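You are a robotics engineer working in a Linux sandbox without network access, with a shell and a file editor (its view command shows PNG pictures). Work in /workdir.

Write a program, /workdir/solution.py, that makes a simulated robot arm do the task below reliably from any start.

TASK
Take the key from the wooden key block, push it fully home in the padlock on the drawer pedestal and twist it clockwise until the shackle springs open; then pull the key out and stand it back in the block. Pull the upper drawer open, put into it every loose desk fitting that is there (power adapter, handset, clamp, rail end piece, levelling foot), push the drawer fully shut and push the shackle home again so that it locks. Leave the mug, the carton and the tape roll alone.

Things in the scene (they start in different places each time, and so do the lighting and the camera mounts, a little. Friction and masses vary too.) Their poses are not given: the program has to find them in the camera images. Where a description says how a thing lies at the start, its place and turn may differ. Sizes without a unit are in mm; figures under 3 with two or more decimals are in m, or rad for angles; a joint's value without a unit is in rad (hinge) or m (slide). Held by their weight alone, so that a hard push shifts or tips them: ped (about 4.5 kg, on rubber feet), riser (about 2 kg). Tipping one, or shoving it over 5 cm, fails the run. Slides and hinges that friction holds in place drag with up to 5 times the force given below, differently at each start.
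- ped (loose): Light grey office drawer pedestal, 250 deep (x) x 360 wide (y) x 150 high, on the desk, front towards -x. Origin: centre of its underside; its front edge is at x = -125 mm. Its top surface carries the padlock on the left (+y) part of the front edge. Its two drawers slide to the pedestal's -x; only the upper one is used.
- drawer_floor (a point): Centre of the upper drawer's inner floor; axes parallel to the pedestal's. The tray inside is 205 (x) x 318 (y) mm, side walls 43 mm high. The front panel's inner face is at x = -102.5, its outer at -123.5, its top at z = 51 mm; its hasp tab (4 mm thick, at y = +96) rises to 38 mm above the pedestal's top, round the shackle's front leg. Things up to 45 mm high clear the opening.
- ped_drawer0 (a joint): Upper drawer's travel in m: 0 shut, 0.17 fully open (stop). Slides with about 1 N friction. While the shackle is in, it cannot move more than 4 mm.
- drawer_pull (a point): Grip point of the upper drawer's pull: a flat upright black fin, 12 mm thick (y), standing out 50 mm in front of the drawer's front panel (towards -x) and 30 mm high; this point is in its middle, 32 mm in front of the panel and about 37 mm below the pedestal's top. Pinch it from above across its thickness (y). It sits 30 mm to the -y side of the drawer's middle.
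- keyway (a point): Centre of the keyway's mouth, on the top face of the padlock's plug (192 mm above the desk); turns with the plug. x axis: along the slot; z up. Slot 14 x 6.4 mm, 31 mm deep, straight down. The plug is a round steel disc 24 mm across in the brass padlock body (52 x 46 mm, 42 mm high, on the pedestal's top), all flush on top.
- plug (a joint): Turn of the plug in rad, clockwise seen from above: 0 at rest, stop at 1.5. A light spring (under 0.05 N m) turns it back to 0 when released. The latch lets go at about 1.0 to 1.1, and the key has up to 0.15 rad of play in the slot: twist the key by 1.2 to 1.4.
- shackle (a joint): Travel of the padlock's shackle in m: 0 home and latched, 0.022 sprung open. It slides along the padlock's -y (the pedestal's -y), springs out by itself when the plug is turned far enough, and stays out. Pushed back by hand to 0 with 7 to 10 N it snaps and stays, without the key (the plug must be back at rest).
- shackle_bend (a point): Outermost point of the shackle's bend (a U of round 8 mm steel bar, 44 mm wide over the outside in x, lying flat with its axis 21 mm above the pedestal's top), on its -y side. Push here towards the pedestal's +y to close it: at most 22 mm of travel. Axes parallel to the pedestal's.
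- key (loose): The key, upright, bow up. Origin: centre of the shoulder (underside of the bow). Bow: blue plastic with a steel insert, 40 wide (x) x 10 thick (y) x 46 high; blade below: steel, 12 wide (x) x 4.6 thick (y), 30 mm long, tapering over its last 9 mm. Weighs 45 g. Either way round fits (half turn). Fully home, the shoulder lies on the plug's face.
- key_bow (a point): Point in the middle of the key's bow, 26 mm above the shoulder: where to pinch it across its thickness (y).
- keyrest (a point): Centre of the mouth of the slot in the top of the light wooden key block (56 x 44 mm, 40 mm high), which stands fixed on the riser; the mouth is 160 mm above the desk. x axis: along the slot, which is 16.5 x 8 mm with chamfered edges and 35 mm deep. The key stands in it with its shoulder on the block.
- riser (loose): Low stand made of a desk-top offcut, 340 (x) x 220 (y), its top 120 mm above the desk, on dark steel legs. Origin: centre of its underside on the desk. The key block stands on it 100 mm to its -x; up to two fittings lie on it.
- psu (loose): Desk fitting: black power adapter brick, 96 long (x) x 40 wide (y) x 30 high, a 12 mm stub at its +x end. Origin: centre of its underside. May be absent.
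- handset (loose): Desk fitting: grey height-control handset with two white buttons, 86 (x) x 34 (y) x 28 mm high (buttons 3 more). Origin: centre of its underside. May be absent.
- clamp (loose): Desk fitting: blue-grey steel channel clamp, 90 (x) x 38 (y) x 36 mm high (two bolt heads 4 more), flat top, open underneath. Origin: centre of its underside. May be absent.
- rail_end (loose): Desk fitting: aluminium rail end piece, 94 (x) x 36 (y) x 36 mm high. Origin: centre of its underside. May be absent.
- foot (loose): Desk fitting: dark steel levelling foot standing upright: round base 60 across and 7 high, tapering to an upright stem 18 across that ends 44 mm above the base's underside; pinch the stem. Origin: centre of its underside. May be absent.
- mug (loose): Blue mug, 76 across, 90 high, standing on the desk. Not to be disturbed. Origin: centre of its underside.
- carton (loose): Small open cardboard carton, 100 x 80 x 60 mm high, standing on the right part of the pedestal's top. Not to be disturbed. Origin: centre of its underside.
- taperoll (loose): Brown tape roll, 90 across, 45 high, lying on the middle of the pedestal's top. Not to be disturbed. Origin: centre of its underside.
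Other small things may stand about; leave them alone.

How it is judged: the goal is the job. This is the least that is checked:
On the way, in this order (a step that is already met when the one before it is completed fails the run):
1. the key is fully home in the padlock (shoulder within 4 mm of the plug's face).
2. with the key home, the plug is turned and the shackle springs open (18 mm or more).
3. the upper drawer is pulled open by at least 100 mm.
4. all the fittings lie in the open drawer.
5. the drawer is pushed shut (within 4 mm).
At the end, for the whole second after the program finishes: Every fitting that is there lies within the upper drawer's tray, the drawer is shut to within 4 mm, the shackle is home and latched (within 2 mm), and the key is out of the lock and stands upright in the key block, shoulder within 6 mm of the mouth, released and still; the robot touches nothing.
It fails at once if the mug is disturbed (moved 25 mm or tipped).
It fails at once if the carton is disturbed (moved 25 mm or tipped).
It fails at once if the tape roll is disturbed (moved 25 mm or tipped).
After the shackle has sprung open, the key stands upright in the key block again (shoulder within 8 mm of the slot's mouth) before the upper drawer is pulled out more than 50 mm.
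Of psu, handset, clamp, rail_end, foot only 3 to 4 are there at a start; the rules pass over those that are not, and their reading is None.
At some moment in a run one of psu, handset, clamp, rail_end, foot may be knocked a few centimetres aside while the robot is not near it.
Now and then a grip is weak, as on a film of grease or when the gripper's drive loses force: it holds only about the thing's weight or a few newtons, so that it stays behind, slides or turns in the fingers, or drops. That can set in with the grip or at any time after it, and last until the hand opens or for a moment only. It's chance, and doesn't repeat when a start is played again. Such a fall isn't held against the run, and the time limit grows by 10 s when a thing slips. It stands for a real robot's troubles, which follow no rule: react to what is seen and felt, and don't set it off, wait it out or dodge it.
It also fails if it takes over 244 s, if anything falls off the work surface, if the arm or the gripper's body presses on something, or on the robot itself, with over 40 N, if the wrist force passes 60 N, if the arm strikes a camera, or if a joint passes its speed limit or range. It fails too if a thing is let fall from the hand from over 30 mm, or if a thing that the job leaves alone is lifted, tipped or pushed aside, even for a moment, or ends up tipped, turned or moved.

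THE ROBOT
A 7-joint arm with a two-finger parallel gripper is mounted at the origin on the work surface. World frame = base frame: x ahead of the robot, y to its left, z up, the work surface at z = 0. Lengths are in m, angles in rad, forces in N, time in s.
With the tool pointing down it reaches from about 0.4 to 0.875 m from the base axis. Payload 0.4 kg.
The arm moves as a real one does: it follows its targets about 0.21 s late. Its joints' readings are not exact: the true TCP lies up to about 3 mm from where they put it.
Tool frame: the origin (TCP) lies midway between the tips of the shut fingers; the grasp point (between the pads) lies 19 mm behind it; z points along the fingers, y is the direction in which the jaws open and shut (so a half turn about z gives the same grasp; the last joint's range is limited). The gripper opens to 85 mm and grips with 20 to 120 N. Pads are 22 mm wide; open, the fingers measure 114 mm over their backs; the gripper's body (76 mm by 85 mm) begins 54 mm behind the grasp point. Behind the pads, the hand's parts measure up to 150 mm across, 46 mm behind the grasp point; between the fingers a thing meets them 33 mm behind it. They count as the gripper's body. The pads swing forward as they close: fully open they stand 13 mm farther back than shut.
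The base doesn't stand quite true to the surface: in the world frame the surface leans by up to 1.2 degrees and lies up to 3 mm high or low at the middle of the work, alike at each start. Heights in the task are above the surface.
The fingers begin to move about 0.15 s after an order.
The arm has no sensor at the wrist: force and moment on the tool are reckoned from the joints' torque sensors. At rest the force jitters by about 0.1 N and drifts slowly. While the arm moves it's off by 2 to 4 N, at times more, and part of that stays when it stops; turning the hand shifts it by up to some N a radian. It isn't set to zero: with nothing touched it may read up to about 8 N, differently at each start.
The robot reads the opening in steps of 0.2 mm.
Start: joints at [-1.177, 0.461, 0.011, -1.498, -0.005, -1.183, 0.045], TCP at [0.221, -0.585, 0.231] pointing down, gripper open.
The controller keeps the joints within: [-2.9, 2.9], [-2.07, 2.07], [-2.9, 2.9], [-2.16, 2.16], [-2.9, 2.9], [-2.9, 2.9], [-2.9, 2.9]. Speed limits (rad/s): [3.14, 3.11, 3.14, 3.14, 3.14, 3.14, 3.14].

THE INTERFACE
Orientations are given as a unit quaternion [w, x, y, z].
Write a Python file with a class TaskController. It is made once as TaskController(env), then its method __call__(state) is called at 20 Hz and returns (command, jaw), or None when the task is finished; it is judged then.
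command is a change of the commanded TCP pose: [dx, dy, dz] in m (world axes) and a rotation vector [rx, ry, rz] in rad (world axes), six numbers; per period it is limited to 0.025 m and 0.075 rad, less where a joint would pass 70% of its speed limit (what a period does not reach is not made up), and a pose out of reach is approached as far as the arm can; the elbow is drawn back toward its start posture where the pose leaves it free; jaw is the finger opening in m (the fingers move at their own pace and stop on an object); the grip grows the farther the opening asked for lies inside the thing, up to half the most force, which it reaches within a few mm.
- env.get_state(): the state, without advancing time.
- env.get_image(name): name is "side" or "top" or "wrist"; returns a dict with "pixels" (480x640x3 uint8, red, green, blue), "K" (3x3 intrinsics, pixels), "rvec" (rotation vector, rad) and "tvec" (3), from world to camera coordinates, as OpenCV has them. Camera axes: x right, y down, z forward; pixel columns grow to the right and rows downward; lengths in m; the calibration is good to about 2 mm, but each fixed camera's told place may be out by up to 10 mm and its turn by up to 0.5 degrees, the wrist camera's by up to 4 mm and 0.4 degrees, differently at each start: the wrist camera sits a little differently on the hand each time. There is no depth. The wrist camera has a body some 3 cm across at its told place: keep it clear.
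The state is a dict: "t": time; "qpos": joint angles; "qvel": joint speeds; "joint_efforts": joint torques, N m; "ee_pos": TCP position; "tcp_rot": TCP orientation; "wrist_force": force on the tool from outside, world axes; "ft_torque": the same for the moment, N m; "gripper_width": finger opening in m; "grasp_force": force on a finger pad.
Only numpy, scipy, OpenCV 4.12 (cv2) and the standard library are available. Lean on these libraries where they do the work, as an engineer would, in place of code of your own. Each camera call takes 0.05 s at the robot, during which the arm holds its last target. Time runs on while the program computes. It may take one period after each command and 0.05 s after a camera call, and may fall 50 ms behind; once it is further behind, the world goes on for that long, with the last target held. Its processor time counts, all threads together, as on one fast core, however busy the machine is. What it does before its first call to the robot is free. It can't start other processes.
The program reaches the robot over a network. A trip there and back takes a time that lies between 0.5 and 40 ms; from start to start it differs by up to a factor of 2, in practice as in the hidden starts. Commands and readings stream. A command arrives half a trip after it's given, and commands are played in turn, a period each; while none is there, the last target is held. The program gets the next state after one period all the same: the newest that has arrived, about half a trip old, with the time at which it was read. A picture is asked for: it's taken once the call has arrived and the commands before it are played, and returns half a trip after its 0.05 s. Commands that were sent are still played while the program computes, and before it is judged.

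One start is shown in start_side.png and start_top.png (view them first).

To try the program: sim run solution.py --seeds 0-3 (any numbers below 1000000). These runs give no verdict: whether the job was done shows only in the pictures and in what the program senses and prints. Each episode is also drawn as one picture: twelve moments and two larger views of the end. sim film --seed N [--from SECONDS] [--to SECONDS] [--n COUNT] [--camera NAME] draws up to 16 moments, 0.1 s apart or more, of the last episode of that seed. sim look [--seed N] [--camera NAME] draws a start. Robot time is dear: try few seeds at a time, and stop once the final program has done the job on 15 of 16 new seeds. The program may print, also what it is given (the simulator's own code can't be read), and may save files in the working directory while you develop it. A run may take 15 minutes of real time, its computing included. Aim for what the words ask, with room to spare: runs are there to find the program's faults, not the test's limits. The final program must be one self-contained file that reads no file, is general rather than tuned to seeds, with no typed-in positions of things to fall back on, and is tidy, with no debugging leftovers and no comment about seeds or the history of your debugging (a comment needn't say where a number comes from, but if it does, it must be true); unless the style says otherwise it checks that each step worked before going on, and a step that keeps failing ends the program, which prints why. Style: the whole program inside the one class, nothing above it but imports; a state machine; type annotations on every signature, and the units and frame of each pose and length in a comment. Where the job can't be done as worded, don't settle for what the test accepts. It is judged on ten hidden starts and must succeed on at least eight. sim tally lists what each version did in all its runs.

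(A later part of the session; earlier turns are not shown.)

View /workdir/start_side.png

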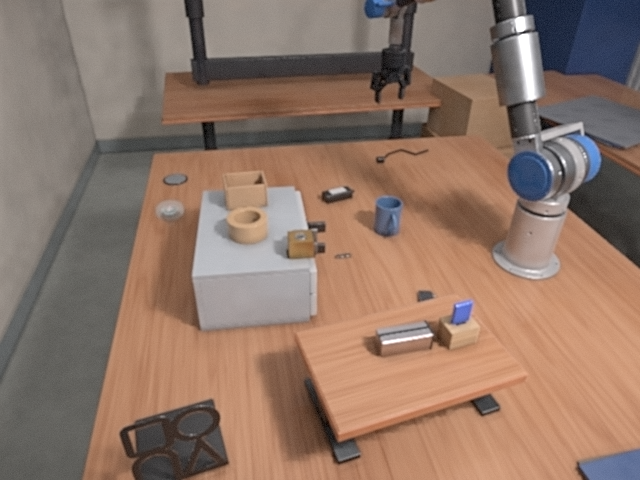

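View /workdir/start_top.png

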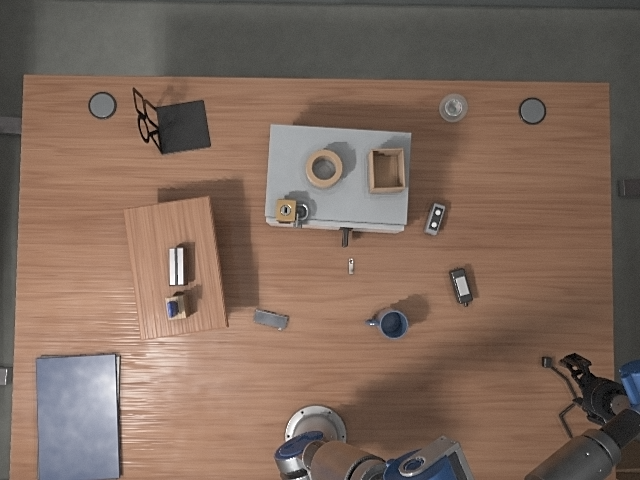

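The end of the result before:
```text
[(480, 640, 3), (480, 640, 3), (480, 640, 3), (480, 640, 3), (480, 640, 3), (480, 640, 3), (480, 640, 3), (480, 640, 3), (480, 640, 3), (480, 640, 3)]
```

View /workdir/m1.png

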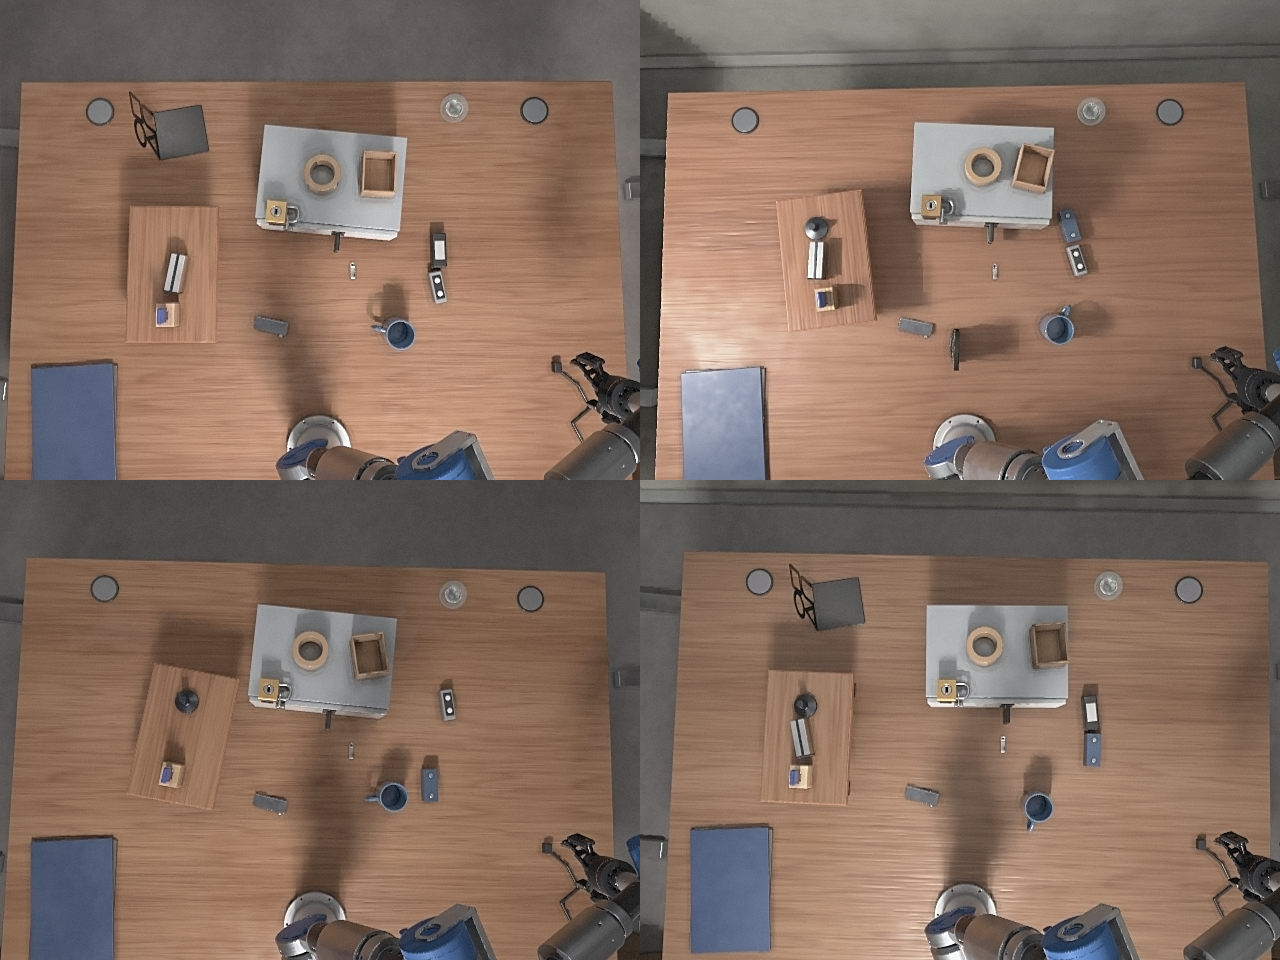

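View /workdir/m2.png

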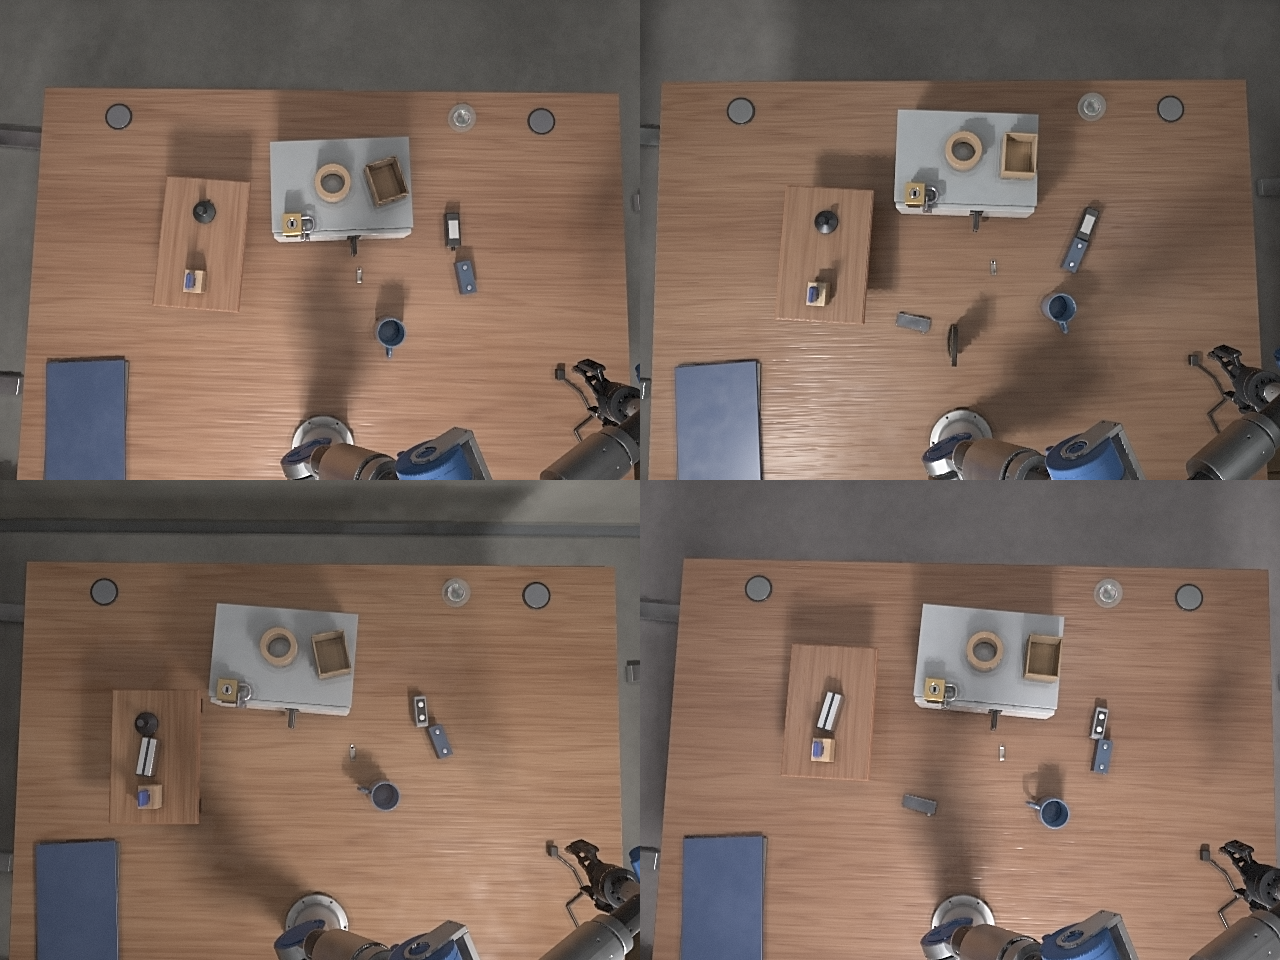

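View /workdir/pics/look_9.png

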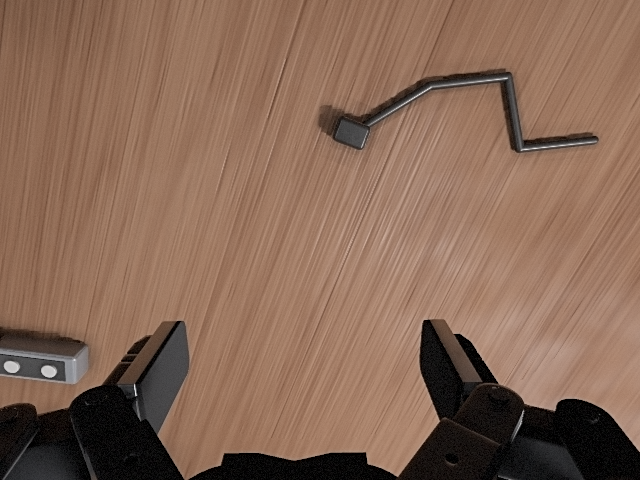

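```bash
cd /workdir; mkdir -p d; cat > probe0.py <<'E'
import numpy as np, pickle, os, time, cv2
from scipy.spatial.transform import Rotation as R
class TaskController:
    def __init__(s, env): s.env=env
    def __call__(s, st):
        np.set_printoptions(precision=4,suppress=True)
        ims={n:s.env.get_image(n) for n in ('top','side','wrist')}
        print(st)
        for n,i in ims.items():
            Rc=cv2.Rodrigues(np.array(i['rvec']))[0]; c=-Rc.T@np.array(i['tvec'])
            print(n,np.array(i['K']).ravel(),c,Rc.T.ravel(), i.keys())
        Rt=R.from_quat(st['tcp_rot'],scalar_first=True).as_matrix()
        print('Rt',Rt,'cam in tool',Rt.T@(c-st['ee_pos']),Rt.T@Rc.T)
        fn='d/s_%d.pkl'%(int(abs(ims['top']['tvec'][0])*1e7)%100000)
        pickle.dump((st,ims),open(fn,'wb')); print(fn, os.getcwd())
        return None
E
time sim run probe0.py --seeds 0-1; ls d
```

```text
seed 0: ran (1.53 s)
  peaks (forces smoothed over 0.04 s; joint_speed as a share of its limit): {'wrist_N': 0.07, 'joint_speed': 0.0}
  printed:
    {'t': 0.0, 'qpos': array([-1.1768,  0.4612,  0.0116, -1.4991, -0.0054, -1.1828,  0.045 ]), 'qvel': array([-0.0021, -0.0009, -0.0019, -0.    ,  0.001 ,  0.0033,  0.0003]), 'joint_efforts': array([ -2.4253, -30.3948,  -3.1298,  16.3246,  -1.2925,   0.5972,
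             0.1376]), 'ee_pos': array([ 0.2211, -0.5841,  0.2305]), 'tcp_rot': array([-0.0005,  0.8228, -0.5683, -0.0006]), 'wrist_force': array([ 2.2764,  3.0207, -4.9733]), 'ft_torque': array([ 0.4866, -0.1524,  0.1277]), 'grasp_force': 0.0, 'gripper_width': 0.085491}
    top [454.2195   0.     321.6097   0.     454.2195 243.2496   0.       0.
       1.    ] [ 0.4506 -0.0033  1.2713] [-0.0102 -0.9964  0.0837 -0.9999  0.0099 -0.0046  0.0038 -0.0837 -0.9965] dict_keys(['pixels', 'K', 'rvec', 'tvec'])
    side [496.0762   0.     330.0785   0.     496.0762 237.8647   0.       0.
       1.    ] [0.722  0.9324 0.7551] [-0.9836  0.0934 -0.1542  0.1801  0.5402 -0.822   0.0065 -0.8363 -0.5482] dict_keys(['pixels', 'K', 'rvec', 'tvec'])
    wrist [399.9851   0.     319.5986   0.     399.9851 238.3812   0.       0.
       1.    ] [ 0.2413 -0.6609  0.3733] [-0.9354 -0.3361 -0.1099 -0.3536  0.8895  0.2894  0.0005  0.3096 -0.9509] dict_keys(['pixels', 'K', 'rvec', 'tvec'])
    Rt [[ 0.354  -0.9353 -0.0004]
     [-0.9353 -0.354   0.0014]
     [-0.0015 -0.0001 -1.    ]] cam in tool [ 0.0787  0.0083 -0.1429] [[-0.0004 -0.9513 -0.3082]
     [ 1.     -0.0005  0.0004]
     [-0.0006 -0.3082  0.9513]]
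    d/s_34347.pkl /workdir
seed 1: ran (1.52 s)
  peaks (forces smoothed over 0.04 s; joint_speed as a share of its limit): {'wrist_N': 0.07, 'joint_speed': 0.0}
  printed:
    {'t': 0.0, 'qpos': array([-1.1768,  0.4612,  0.0116, -1.4991, -0.0054, -1.1828,  0.045 ]), 'qvel': array([-0.0018, -0.0001,  0.0022,  0.0018,  0.0013,  0.0017,  0.0009]), 'joint_efforts': array([  0.5276, -28.437 ,  -0.8283,  12.8246,  -0.2612,  -0.4636,
            -0.0102]), 'ee_pos': array([ 0.2211, -0.5841,  0.2305]), 'tcp_rot': array([-0.0004,  0.8228, -0.5683, -0.0006]), 'wrist_force': array([ 0.0756, -3.8455, -1.3085]), 'ft_torque': array([ 0.013 , -0.0079, -0.0102]), 'grasp_force': 0.0, 'gripper_width': 0.085491}
    top [454.2195   0.     321.6097   0.     454.2195 243.2496   0.       0.
       1.    ] [0.4279 0.0089 1.2888] [-0.0199 -0.9954  0.0939 -0.9998  0.0202  0.0013 -0.0032 -0.0938 -0.9956] dict_keys(['pixels', 'K', 'rvec', 'tvec'])
    side [496.0762   0.     330.0785   0.     496.0762 237.8647   0.       0.
       1.    ] [0.7215 0.9464 0.7699] [-0.9774  0.1415 -0.1569  0.2089  0.5362 -0.8178 -0.0316 -0.8321 -0.5537] dict_keys(['pixels', 'K', 'rvec', 'tvec'])
    wrist [399.9851   0.     319.5986   0.     399.9851 238.3812   0.       0.
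       1.    ] [ 0.2413 -0.6609  0.3733] [-0.9354 -0.3361 -0.1099 -0.3536  0.8895  0.2894  0.0005  0.3096 -0.9509] dict_keys(['pixels', 'K', 'rvec', 'tvec'])
    Rt [[ 0.354  -0.9352 -0.0004]
     [-0.9352 -0.354   0.0014]
     [-0.0014 -0.0001 -1.    ]] cam in tool [ 0.0787  0.0083 -0.1429] [[-0.0004 -0.9513 -0.3082]
     [ 1.     -0.0005  0.0004]
     [-0.0006 -0.3082  0.9513]]
    d/s_14561.pkl /workdir
2 run
s_14561.pkl
s_34347.pkl

real	0m3.755s
user	0m0.022s
sys	0m0.014s
```

```bash
cd /workdir; for s in $(seq 8 31); do sim look --seed $s --camera top >/dev/null; done; python3 -c "
import cv2,numpy as np
I=[cv2.imread(f'pics/look_{i}.png')[90:390,90:540] for i in range(11,35)]
for k in range(2):
  cv2.imwrite(f'm{k+1}.png',np.vstack([np.hstack(I[k*12+r*3:k*12+r*3+3]) for r in range(4)]))
"
```

View /workdir/m1.png

View /workdir/m2.png

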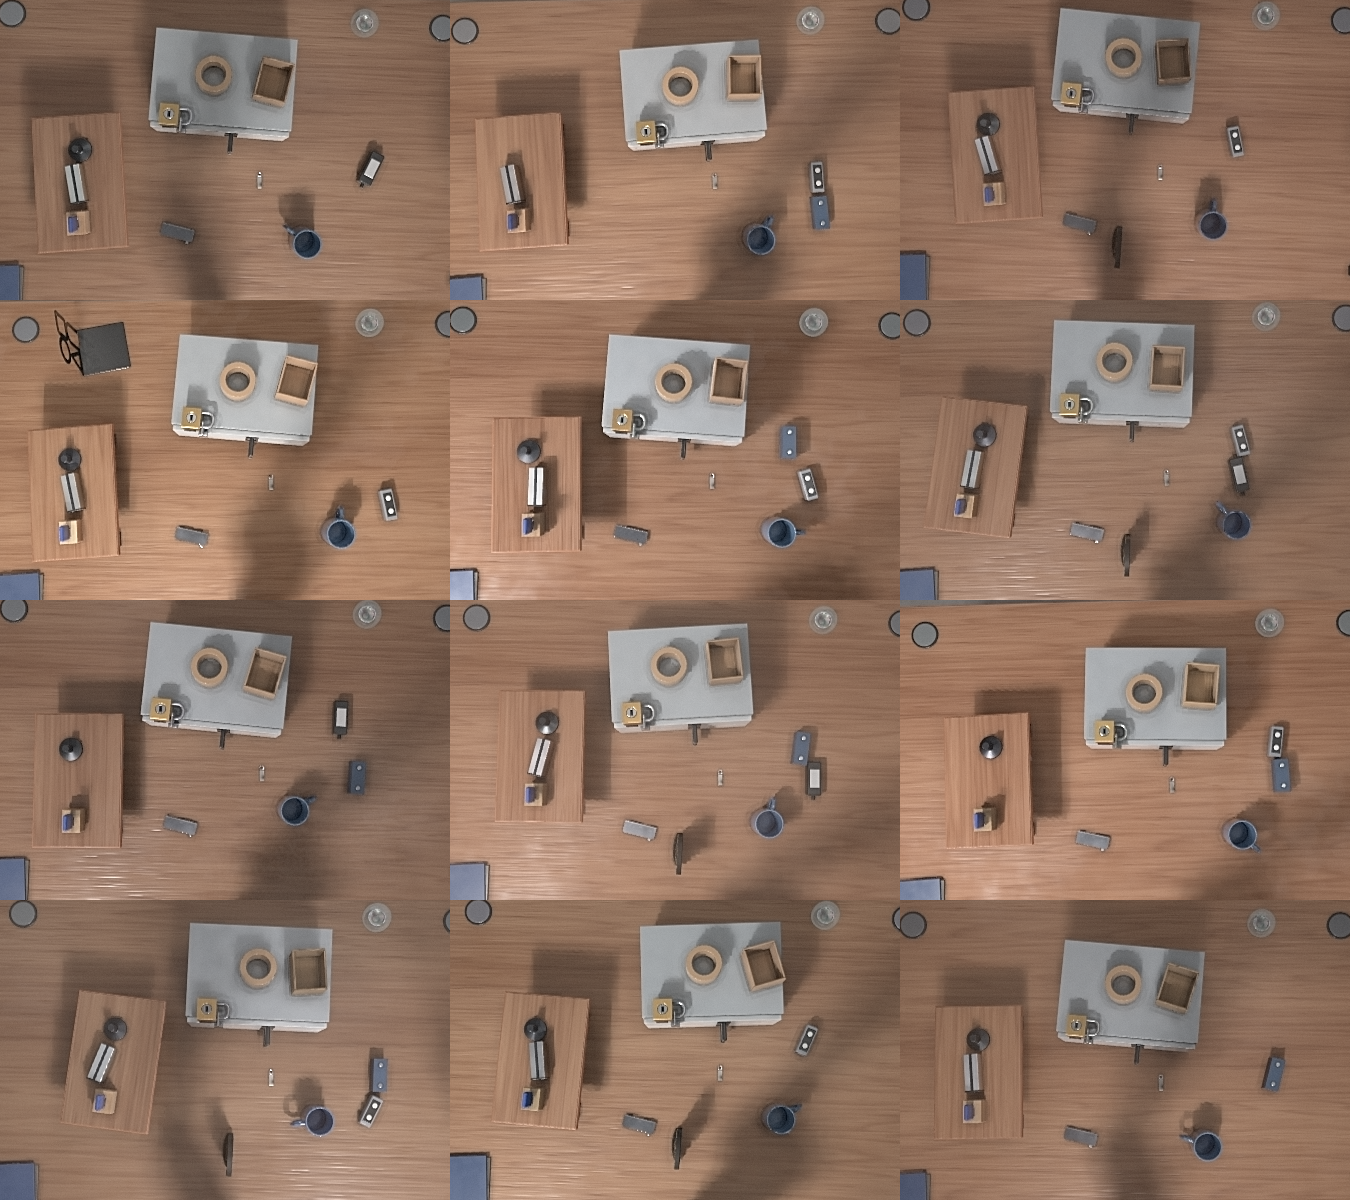

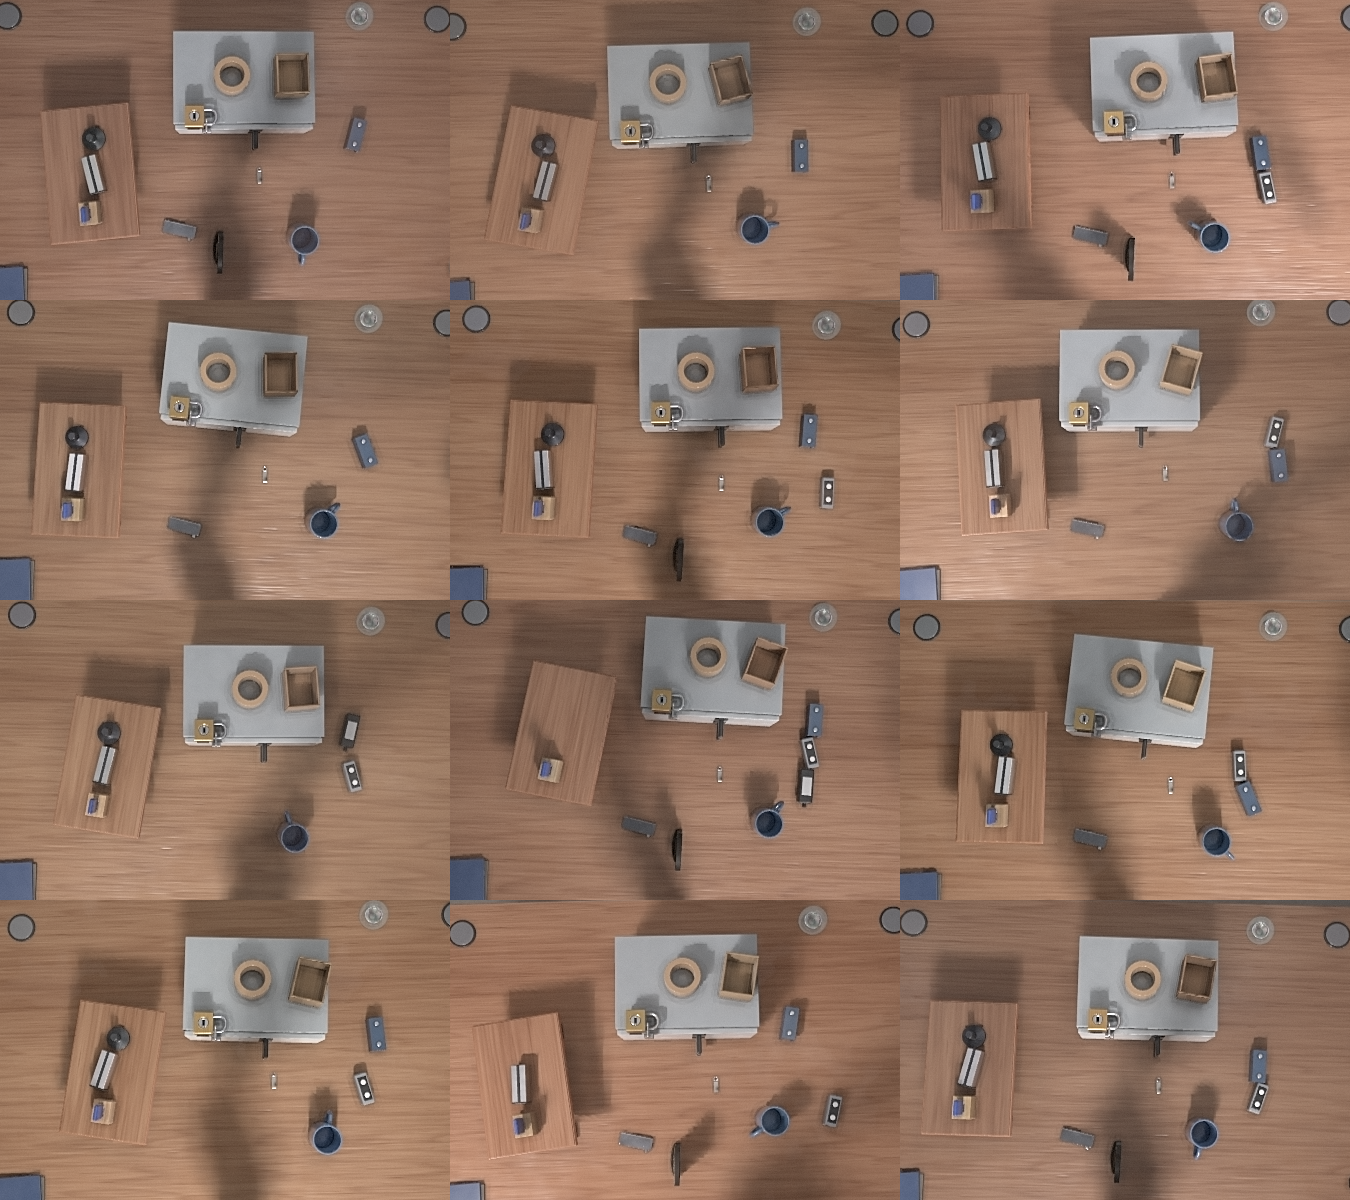

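```bash
cd /workdir; python3 -c "
import cv2,numpy as np,pickle
st,ims=pickle.load(open('d/s_34347.pkl','rb'))
im=ims['top']['pixels']; h=cv2.cvtColor(im,cv2.COLOR_RGB2HSV)
for n,(x,y) in dict(brass=(270,205),brass2=(282,218),key=(161,315),block=(173,315),tape=(308,172),wood=(300,280),ped=(280,150),mug=(399,335),book=(70,420),riser=(200,250)).items(): print(n,im[y,x],h[y,x])
cv2.imwrite('m1.png',cv2.resize(im[180:360,120:470,::-1],None,fx=4,fy=4,interpolation=cv2.INTER_CUBIC))
"
cat > probe1.py <<'E'
import numpy as np, pickle, os, time, cv2
from scipy.spatial.transform import Rotation as R
def down(y): return R.from_euler('z',y)*R.from_euler('x',np.pi)
def back(i,uv,z):
    Rc=cv2.Rodrigues(np.array(i['rvec']))[0]; c=-Rc.T@np.array(i['tvec'])
    d=Rc.T@np.linalg.solve(i['K'],[uv[0],uv[1],1]); return c+d*(z-c[2])/d[2]
class TaskController:
    def __init__(s, env): s.env=env; s.g=s.run(); s.log=[]; s.ims=[]; s.jaw=.085
    def __call__(s, st):
        s.st=st
        r=next(s.g,None)
        s.log.append((st,s.p.copy(),s.r.as_quat(),s.jaw))
        if r is None:
            fn='d/v_%d.pkl'%(int(abs(s.ims[0][2]['tvec'][0])*1e7)%100000)
            pickle.dump((s.log,s.ims),open(fn,'wb')); print(fn)
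        return r
    def snap(s,tag,n='wrist'):
        i=s.env.get_image(n); s.ims.append((tag,s.env.get_state(),i)); return i
    def wait(s,n):
        for _ in range(n): yield np.zeros(6),s.jaw
    def move(s,p,yaw):
        p=np.array(p,float); r=down(yaw); p0,r0=s.p.copy(),s.r; rv=(r*r0.inv()).as_rotvec()
        n=int(max(np.linalg.norm(p-p0)/.012,np.linalg.norm(rv)/.04,10))
        for k in range(1,n+1):
            u=k/n; u=u*u*(3-2*u); pp=p0+(p-p0)*u; rr=R.from_rotvec(rv*u)*r0
            c=np.r_[pp-s.p,(rr*s.r.inv()).as_rotvec()]; s.p,s.r=pp,rr
            yield c,s.jaw
        yield from s.wait(14)
        print(np.round(p,3),round(yaw,2),'err',np.round((s.st['ee_pos']-p)*1e3,2),np.round((R.from_quat(s.st['tcp_rot'],scalar_first=True)*r.inv()).as_rotvec(),4),np.round(s.st['qpos'],2),np.round(s.st['wrist_force'],1))
    def run(s):
        s.p=np.array(s.st['ee_pos']); s.r=R.from_quat(s.st['tcp_rot'],scalar_first=True)
        t=s.snap('top','top'); s.snap('side','side'); s.snap('start')
        h=cv2.cvtColor(t['pixels'],cv2.COLOR_RGB2HSV)
        def blob(m,z,ok):
            n,l,S,C=cv2.connectedComponentsWithStats(m)
            c=[(S[k,4],back(t,C[k],z)) for k in range(1,n) if S[k,4]<600]
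            return max([x for x in c if ok(x[1])],key=lambda x:x[0])[1]
        lock=blob(cv2.inRange(h,(17,80,70),(30,255,255)),.192,lambda p:.4<p[0]<.7 and 0<p[1]<.25)
        key=blob(cv2.inRange(h,(112,70,70),(130,255,255)),.19,lambda p:.25<p[0] and .2<p[1]<.55)
        print(lock,key)
        yield from s.move([.45,-.33,.25],0); s.snap('f1')
        yield from s.move([.58,-.33,.25],0); s.snap('f2')
        yield from s.move([.55,-.2,.36],0); s.snap('f3')
        yield from s.move(lock+[0,0,.15],0); s.snap('l1')
        yield from s.move(lock+[0,0,.04],0); s.snap('l2')
        yield from s.move(lock+[-.04,0,.03],0); s.snap('l3')
        yield from s.move(lock+[0,0,.04],1.3); s.snap('l4')
        yield from s.move(lock+[0,0,.04],-1.3); s.snap('l5'); s.snap('top2','top'); s.snap('side2','side')
        yield from s.move(lock+[-.08,-.15,.06],0); s.snap('pull')
        yield from s.move(key+[0,0,.13],0); s.snap('k1')
        yield from s.move(key+[0,0,.05],0); s.snap('k2')
        yield from s.move(key+[0,0,.05],1.3); s.snap('k3')
        s.jaw=0
        yield from s.move(key+[.12,0,.08],0); s.snap('r1')
E
sim run probe1.py --seeds 0-2
cat > mont.py <<'E'
import cv2,numpy as np
def mont(L,fn,c=3,sc=1):
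    L=[cv2.resize(np.ascontiguousarray(i),None,fx=sc,fy=sc,interpolation=cv2.INTER_AREA if sc<1 else cv2.INTER_CUBIC) for i in L]
    while len(L)%c: L.append(L[0]*0)
    cv2.imwrite(fn,np.vstack([np.hstack(L[k:k+c]) for k in range(0,len(L),c)])[:,:,::-1])
E
```

View /workdir/m1.png

```text
brass [200 169 122] [ 18  99 200]
brass2 [186 158 113] [ 18 100 186]
key [100 109 161] [116  97 161]
block [233 199 174] [ 13  65 233]
tape [161 140 120] [ 15  65 161]
wood [149 114  92] [ 12  98 149]
ped [164 166 168] [105   6 168]
mug [53 65 80] [107  86  80]
book [ 89 101 128] [111  78 128]
riser [175 133 107] [ 11  99 175]
seed 0: ran (28.77 s)
  peaks (forces smoothed over 0.04 s; joint_speed as a share of its limit): {'wrist_N': 1.4, 'joint_speed': 0.44}
  printed:
    [0.61934464 0.10094277 0.192     ] [0.37403791 0.37405051 0.19      ]
    [ 0.45 -0.33  0.25] 0 err [-0.1  -0.57  2.39] [-0.0025 -0.0033  0.    ] [-0.75  0.28  0.2  -1.7  -0.06 -1.16 -0.53] [-4.6  1.3 -7. ]
    [ 0.58 -0.33  0.25] 0 err [-0.3  -0.74  1.37] [-0.0014 -0.0017 -0.0007] [-0.61  0.5   0.19 -1.38 -0.1  -1.26 -0.41] [-5.6  0.4 -5.6]
    [ 0.55 -0.2   0.36] 0 err [-0.76 -0.56 -0.81] [ 0.0008  0.0015 -0.0018] [-0.41  0.29  0.14 -1.44 -0.04 -1.42 -0.27] [-5.5 -0.  -5.7]
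    [0.619 0.101 0.342] 0 err [ 0.11 -0.88  0.99] [-0.0008 -0.002  -0.0011] [ 0.07  0.37  0.19 -1.36 -0.07 -1.41  0.26] [-5.9  1.3 -5.7]
    [0.619 0.101 0.232] 0 err [ 0.22 -0.37  1.3 ] [ 0.     -0.0022 -0.0001] [ 0.12  0.45  0.11 -1.51 -0.05 -1.18  0.24] [-4.3  0.4 -4.7]
    [0.579 0.101 0.222] 0 err [-0.05 -0.48  0.96] [-0.     -0.0017 -0.0003] [ 0.17  0.39  0.06 -1.62 -0.02 -1.13  0.24] [-5.  -0.4 -4.8]
    [0.619 0.101 0.232] 1.3 err [ 0.1  -0.67  0.8 ] [ 0.0012 -0.0007 -0.0003] [ 0.07  0.44  0.18 -1.52 -0.08 -1.18 -1.03] [-3.8 -7.  -6.1]
    [0.619 0.101 0.232] -1.3 err [ 0.24 -0.4   0.52] [-0.0016  0.0002 -0.0002] [ 0.33  0.51 -0.19 -1.45  0.1  -1.2   1.43] [ 2.1  3.4 -5.9]
    [ 0.539 -0.049  0.252] 0 err [ 0.22 -0.49  0.93] [-0.0007 -0.0018  0.001 ] [-0.03  0.29 -0.02 -1.7   0.   -1.16 -0.05] [-4.4  0.6 -5.5]
    [0.374 0.374 0.32 ] 0 err [ 0.35 -0.76  0.81] [-0.0008 -0.0024 -0.0008] [ 0.69  0.18  0.17 -1.66 -0.03 -1.3   0.86] [-5.2  0.5 -5.1]
    [0.374 0.374 0.24 ] 0 err [-0.07 -0.58  0.85] [-0.0002 -0.0014 -0.0001] [ 0.77  0.25  0.08 -1.76 -0.02 -1.12  0.85] [-4.9  0.9 -5.3]
    [0.374 0.374 0.24 ] 1.3 err [-0.76 -1.5  -0.27] [-0.0006  0.0008 -0.    ] [ 0.74  0.25  0.11 -1.77 -0.03 -1.12 -0.44] [-4.5 -7.3 -5.3]
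    [0.494 0.374 0.27 ] 0 err [ 0.54 -0.11  1.05] [ 0.0008 -0.002  -0.0005] [ 0.75  0.44 -0.09 -1.44  0.04 -1.26  0.66] [-4.8  0.  -6. ]
    d/v_34347.pkl
seed 1: ran (28.67 s)
  peaks (forces smoothed over 0.04 s; joint_speed as a share of its limit): {'wrist_N': 1.4, 'joint_speed': 0.44}
  printed:
    [0.63663175 0.08153958 0.192     ] [0.40304935 0.35218614 0.19      ]
    [ 0.45 -0.33  0.25] 0 err [-0.11 -0.57  2.39] [-0.0025 -0.0033  0.    ] [-0.75  0.28  0.2  -1.7  -0.06 -1.16 -0.53] [ 1.5  1.6 -1.4]
    [ 0.58 -0.33  0.25] 0 err [-0.3  -0.74  1.37] [-0.0014 -0.0017 -0.0007] [-0.61  0.5   0.19 -1.38 -0.1  -1.26 -0.41] [ 1.9  2.3 -1.7]
    [ 0.55 -0.2   0.36] 0 err [-0.75 -0.56 -0.81] [ 0.0008  0.0015 -0.0018] [-0.41  0.29  0.14 -1.44 -0.04 -1.42 -0.27] [ 1.9  1.5 -0.5]
    [0.637 0.082 0.342] 0 err [ 0.1  -0.87  1.03] [-0.0008 -0.002  -0.0011] [ 0.04  0.41  0.19 -1.32 -0.08 -1.43  0.22] [ 2.9  1.7 -1. ]
    [0.637 0.082 0.232] 0 err [ 0.24 -0.38  1.33] [ 0.     -0.0022 -0.0001] [ 0.09  0.47  0.12 -1.47 -0.06 -1.2   0.21] [ 2.5  1.  -0.2]
    [0.597 0.082 0.222] 0 err [-0.01 -0.46  0.93] [-0.0001 -0.0017 -0.0001] [ 0.13  0.41  0.06 -1.59 -0.03 -1.14  0.2 ] [ 2.5  1.3 -0.6]
    [0.637 0.082 0.232] 1.3 err [ 0.08 -0.66  0.81] [ 0.0012 -0.0007 -0.0003] [ 0.03  0.47  0.2  -1.48 -0.09 -1.2  -1.06] [-1.7  3.4 -1.6]
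    [0.637 0.082 0.232] -1.3 err [ 0.24 -0.41  0.53] [-0.0015  0.0001 -0.0002] [ 0.29  0.53 -0.18 -1.41  0.1  -1.21  1.4 ] [-1.  -3.8 -1.9]
    [ 0.557 -0.068  0.252] 0 err [ 0.01 -1.22  0.99] [-0.0009 -0.0018 -0.0002] [-0.08  0.32  0.   -1.65 -0.   -1.17 -0.08] [ 1.9  1.5 -1.1]
    [0.403 0.352 0.32 ] 0 err [ 0.32 -0.76  0.8 ] [-0.0008 -0.0023 -0.0009] [ 0.63  0.2   0.16 -1.64 -0.03 -1.3   0.8 ] [ 2.1 -0.2 -0.6]
    [0.403 0.352 0.24 ] 0 err [-0.06 -0.53  0.89] [-0.0002 -0.0015 -0.0001] [ 0.7   0.27  0.08 -1.75 -0.02 -1.13  0.79] [ 1.7  1.3 -1.1]
    [0.403 0.352 0.24 ] 1.3 err [-0.76 -1.38 -0.2 ] [-0.0003  0.0008 -0.    ] [ 0.67  0.26  0.11 -1.76 -0.03 -1.13 -0.51] [-2.3  4.9 -1.4]
    [0.523 0.352 0.27 ] 0 err [ 0.56 -0.14  1.06] [ 0.0007 -0.002  -0.0005] [ 0.69  0.46 -0.08 -1.41  0.04 -1.27  0.61] [ 2.2  0.8 -1.8]
    d/v_14561.pkl
seed 2: ran (28.79 s)
  peaks (forces smoothed over 0.04 s; joint_speed as a share of its limit): {'wrist_N': 1.4, 'joint_speed': 0.44}
  printed:
    [0.62788714 0.12784742 0.192     ] [0.41199591 0.37094665 0.19      ]
    [ 0.45 -0.33  0.25] 0 err [-0.11 -0.57  2.39] [-0.0025 -0.0033 -0.    ] [-0.75  0.28  0.2  -1.7  -0.06 -1.16 -0.53] [-0.5  0.7 -4.8]
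    [ 0.58 -0.33  0.25] 0 err [-0.3  -0.74  1.37] [-0.0014 -0.0017 -0.0007] [-0.61  0.5   0.19 -1.38 -0.1  -1.26 -0.41] [ 0.7 -0.2 -3.7]
    [ 0.55 -0.2   0.36] 0 err [-0.76 -0.56 -0.81] [ 0.0009  0.0015 -0.0018] [-0.41  0.29  0.14 -1.44 -0.04 -1.42 -0.27] [ 1.1  0.3 -4.4]
    [0.628 0.128 0.342] 0 err [ 0.12 -0.81  0.99] [-0.0007 -0.002  -0.001 ] [ 0.1   0.4   0.2  -1.32 -0.08 -1.42  0.3 ] [-0.7  0.9 -4.2]
    [0.628 0.128 0.232] 0 err [ 0.21 -0.37  1.3 ] [ 0.0001 -0.0022 -0.0001] [ 0.16  0.47  0.12 -1.47 -0.06 -1.2   0.28] [-0.4  0.1 -4.2]
    [0.588 0.128 0.222] 0 err [-0.04 -0.49  0.94] [-0.     -0.0017 -0.0006] [ 0.21  0.41  0.07 -1.59 -0.03 -1.14  0.28] [-0.7 -0.1 -4.3]
    [0.628 0.128 0.232] 1.3 err [ 0.1  -0.66  0.81] [ 0.0012 -0.0007 -0.0004] [ 0.1   0.46  0.2  -1.49 -0.09 -1.2  -0.99] [-1.3  0.3 -4.4]
    [0.628 0.128 0.232] -1.3 err [ 0.23 -0.39  0.53] [-0.0016  0.0001 -0.0002] [ 0.36  0.53 -0.18 -1.41  0.1  -1.21  1.47] [-0.4 -0.4 -3.7]
    [ 0.548 -0.022  0.252] 0 err [ 0.08 -1.42  1.  ] [-0.0011 -0.0018 -0.0006] [ 0.01  0.3  -0.01 -1.68  0.   -1.16  0.  ] [-0.2  2.1 -3.4]
    [0.412 0.371 0.32 ] 0 err [ 0.27 -0.72  0.81] [-0.0007 -0.0022 -0.0009] [ 0.66  0.24  0.15 -1.59 -0.04 -1.31  0.81] [-0.7  0.9 -5.2]
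    [0.412 0.371 0.24 ] 0 err [-0.   -0.47  0.96] [-0.     -0.0016 -0.0001] [ 0.72  0.3   0.07 -1.7  -0.03 -1.14  0.8 ] [-0.   0.2 -4.2]
    [0.412 0.371 0.24 ] 1.3 err [-0.56 -1.21  0.01] [ 0.      0.0005 -0.0001] [ 0.67  0.3   0.13 -1.71 -0.04 -1.14 -0.49] [-1.6 -0.1 -4.3]
    [0.532 0.371 0.27 ] 0 err [ 0.58 -0.1   1.11] [ 0.0008 -0.0021 -0.0005] [ 0.69  0.49 -0.07 -1.36  0.03 -1.29  0.62] [-1.4 -0.9 -4.2]
    d/v_72067.pkl
seed 0 drawn, picture: /workdir/pics/film_5_0.png
seed 1 drawn, picture: /workdir/pics/film_5_1.png
seed 2 drawn, picture: /workdir/pics/film_5_2.png
3 run
```

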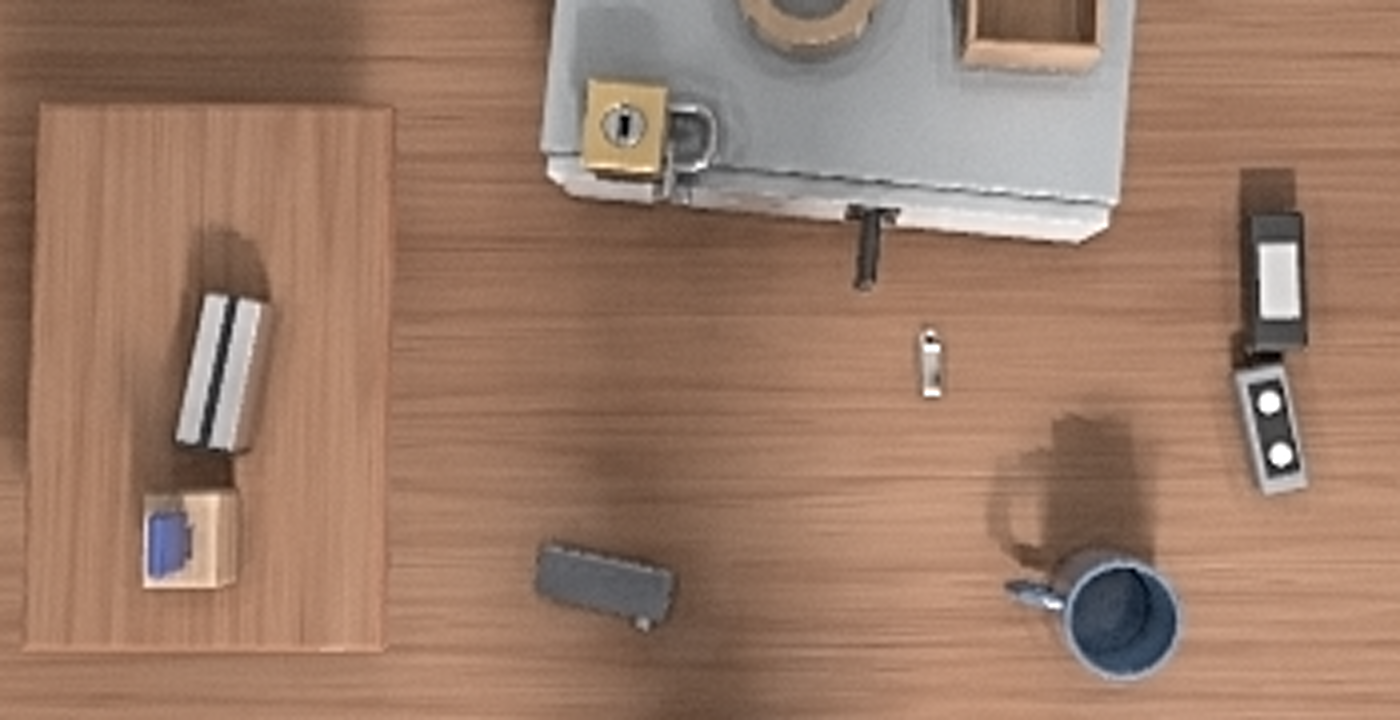

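```bash
cd /workdir; python3 -c "
import pickle;from mont import *
log,ims=pickle.load(open('d/v_14561.pkl','rb'))
D={t:i['pixels'] for t,s,i in ims}
mont([D[k] for k in 'f1 f2 f3 l1 l2 l3'.split()],'m1.png')
mont([D[k] for k in 'l4 l5 pull k1 k2 k3 r1 top2 side2'.split()],'m2.png')
"
```

View /workdir/m1.png

View /workdir/m2.png

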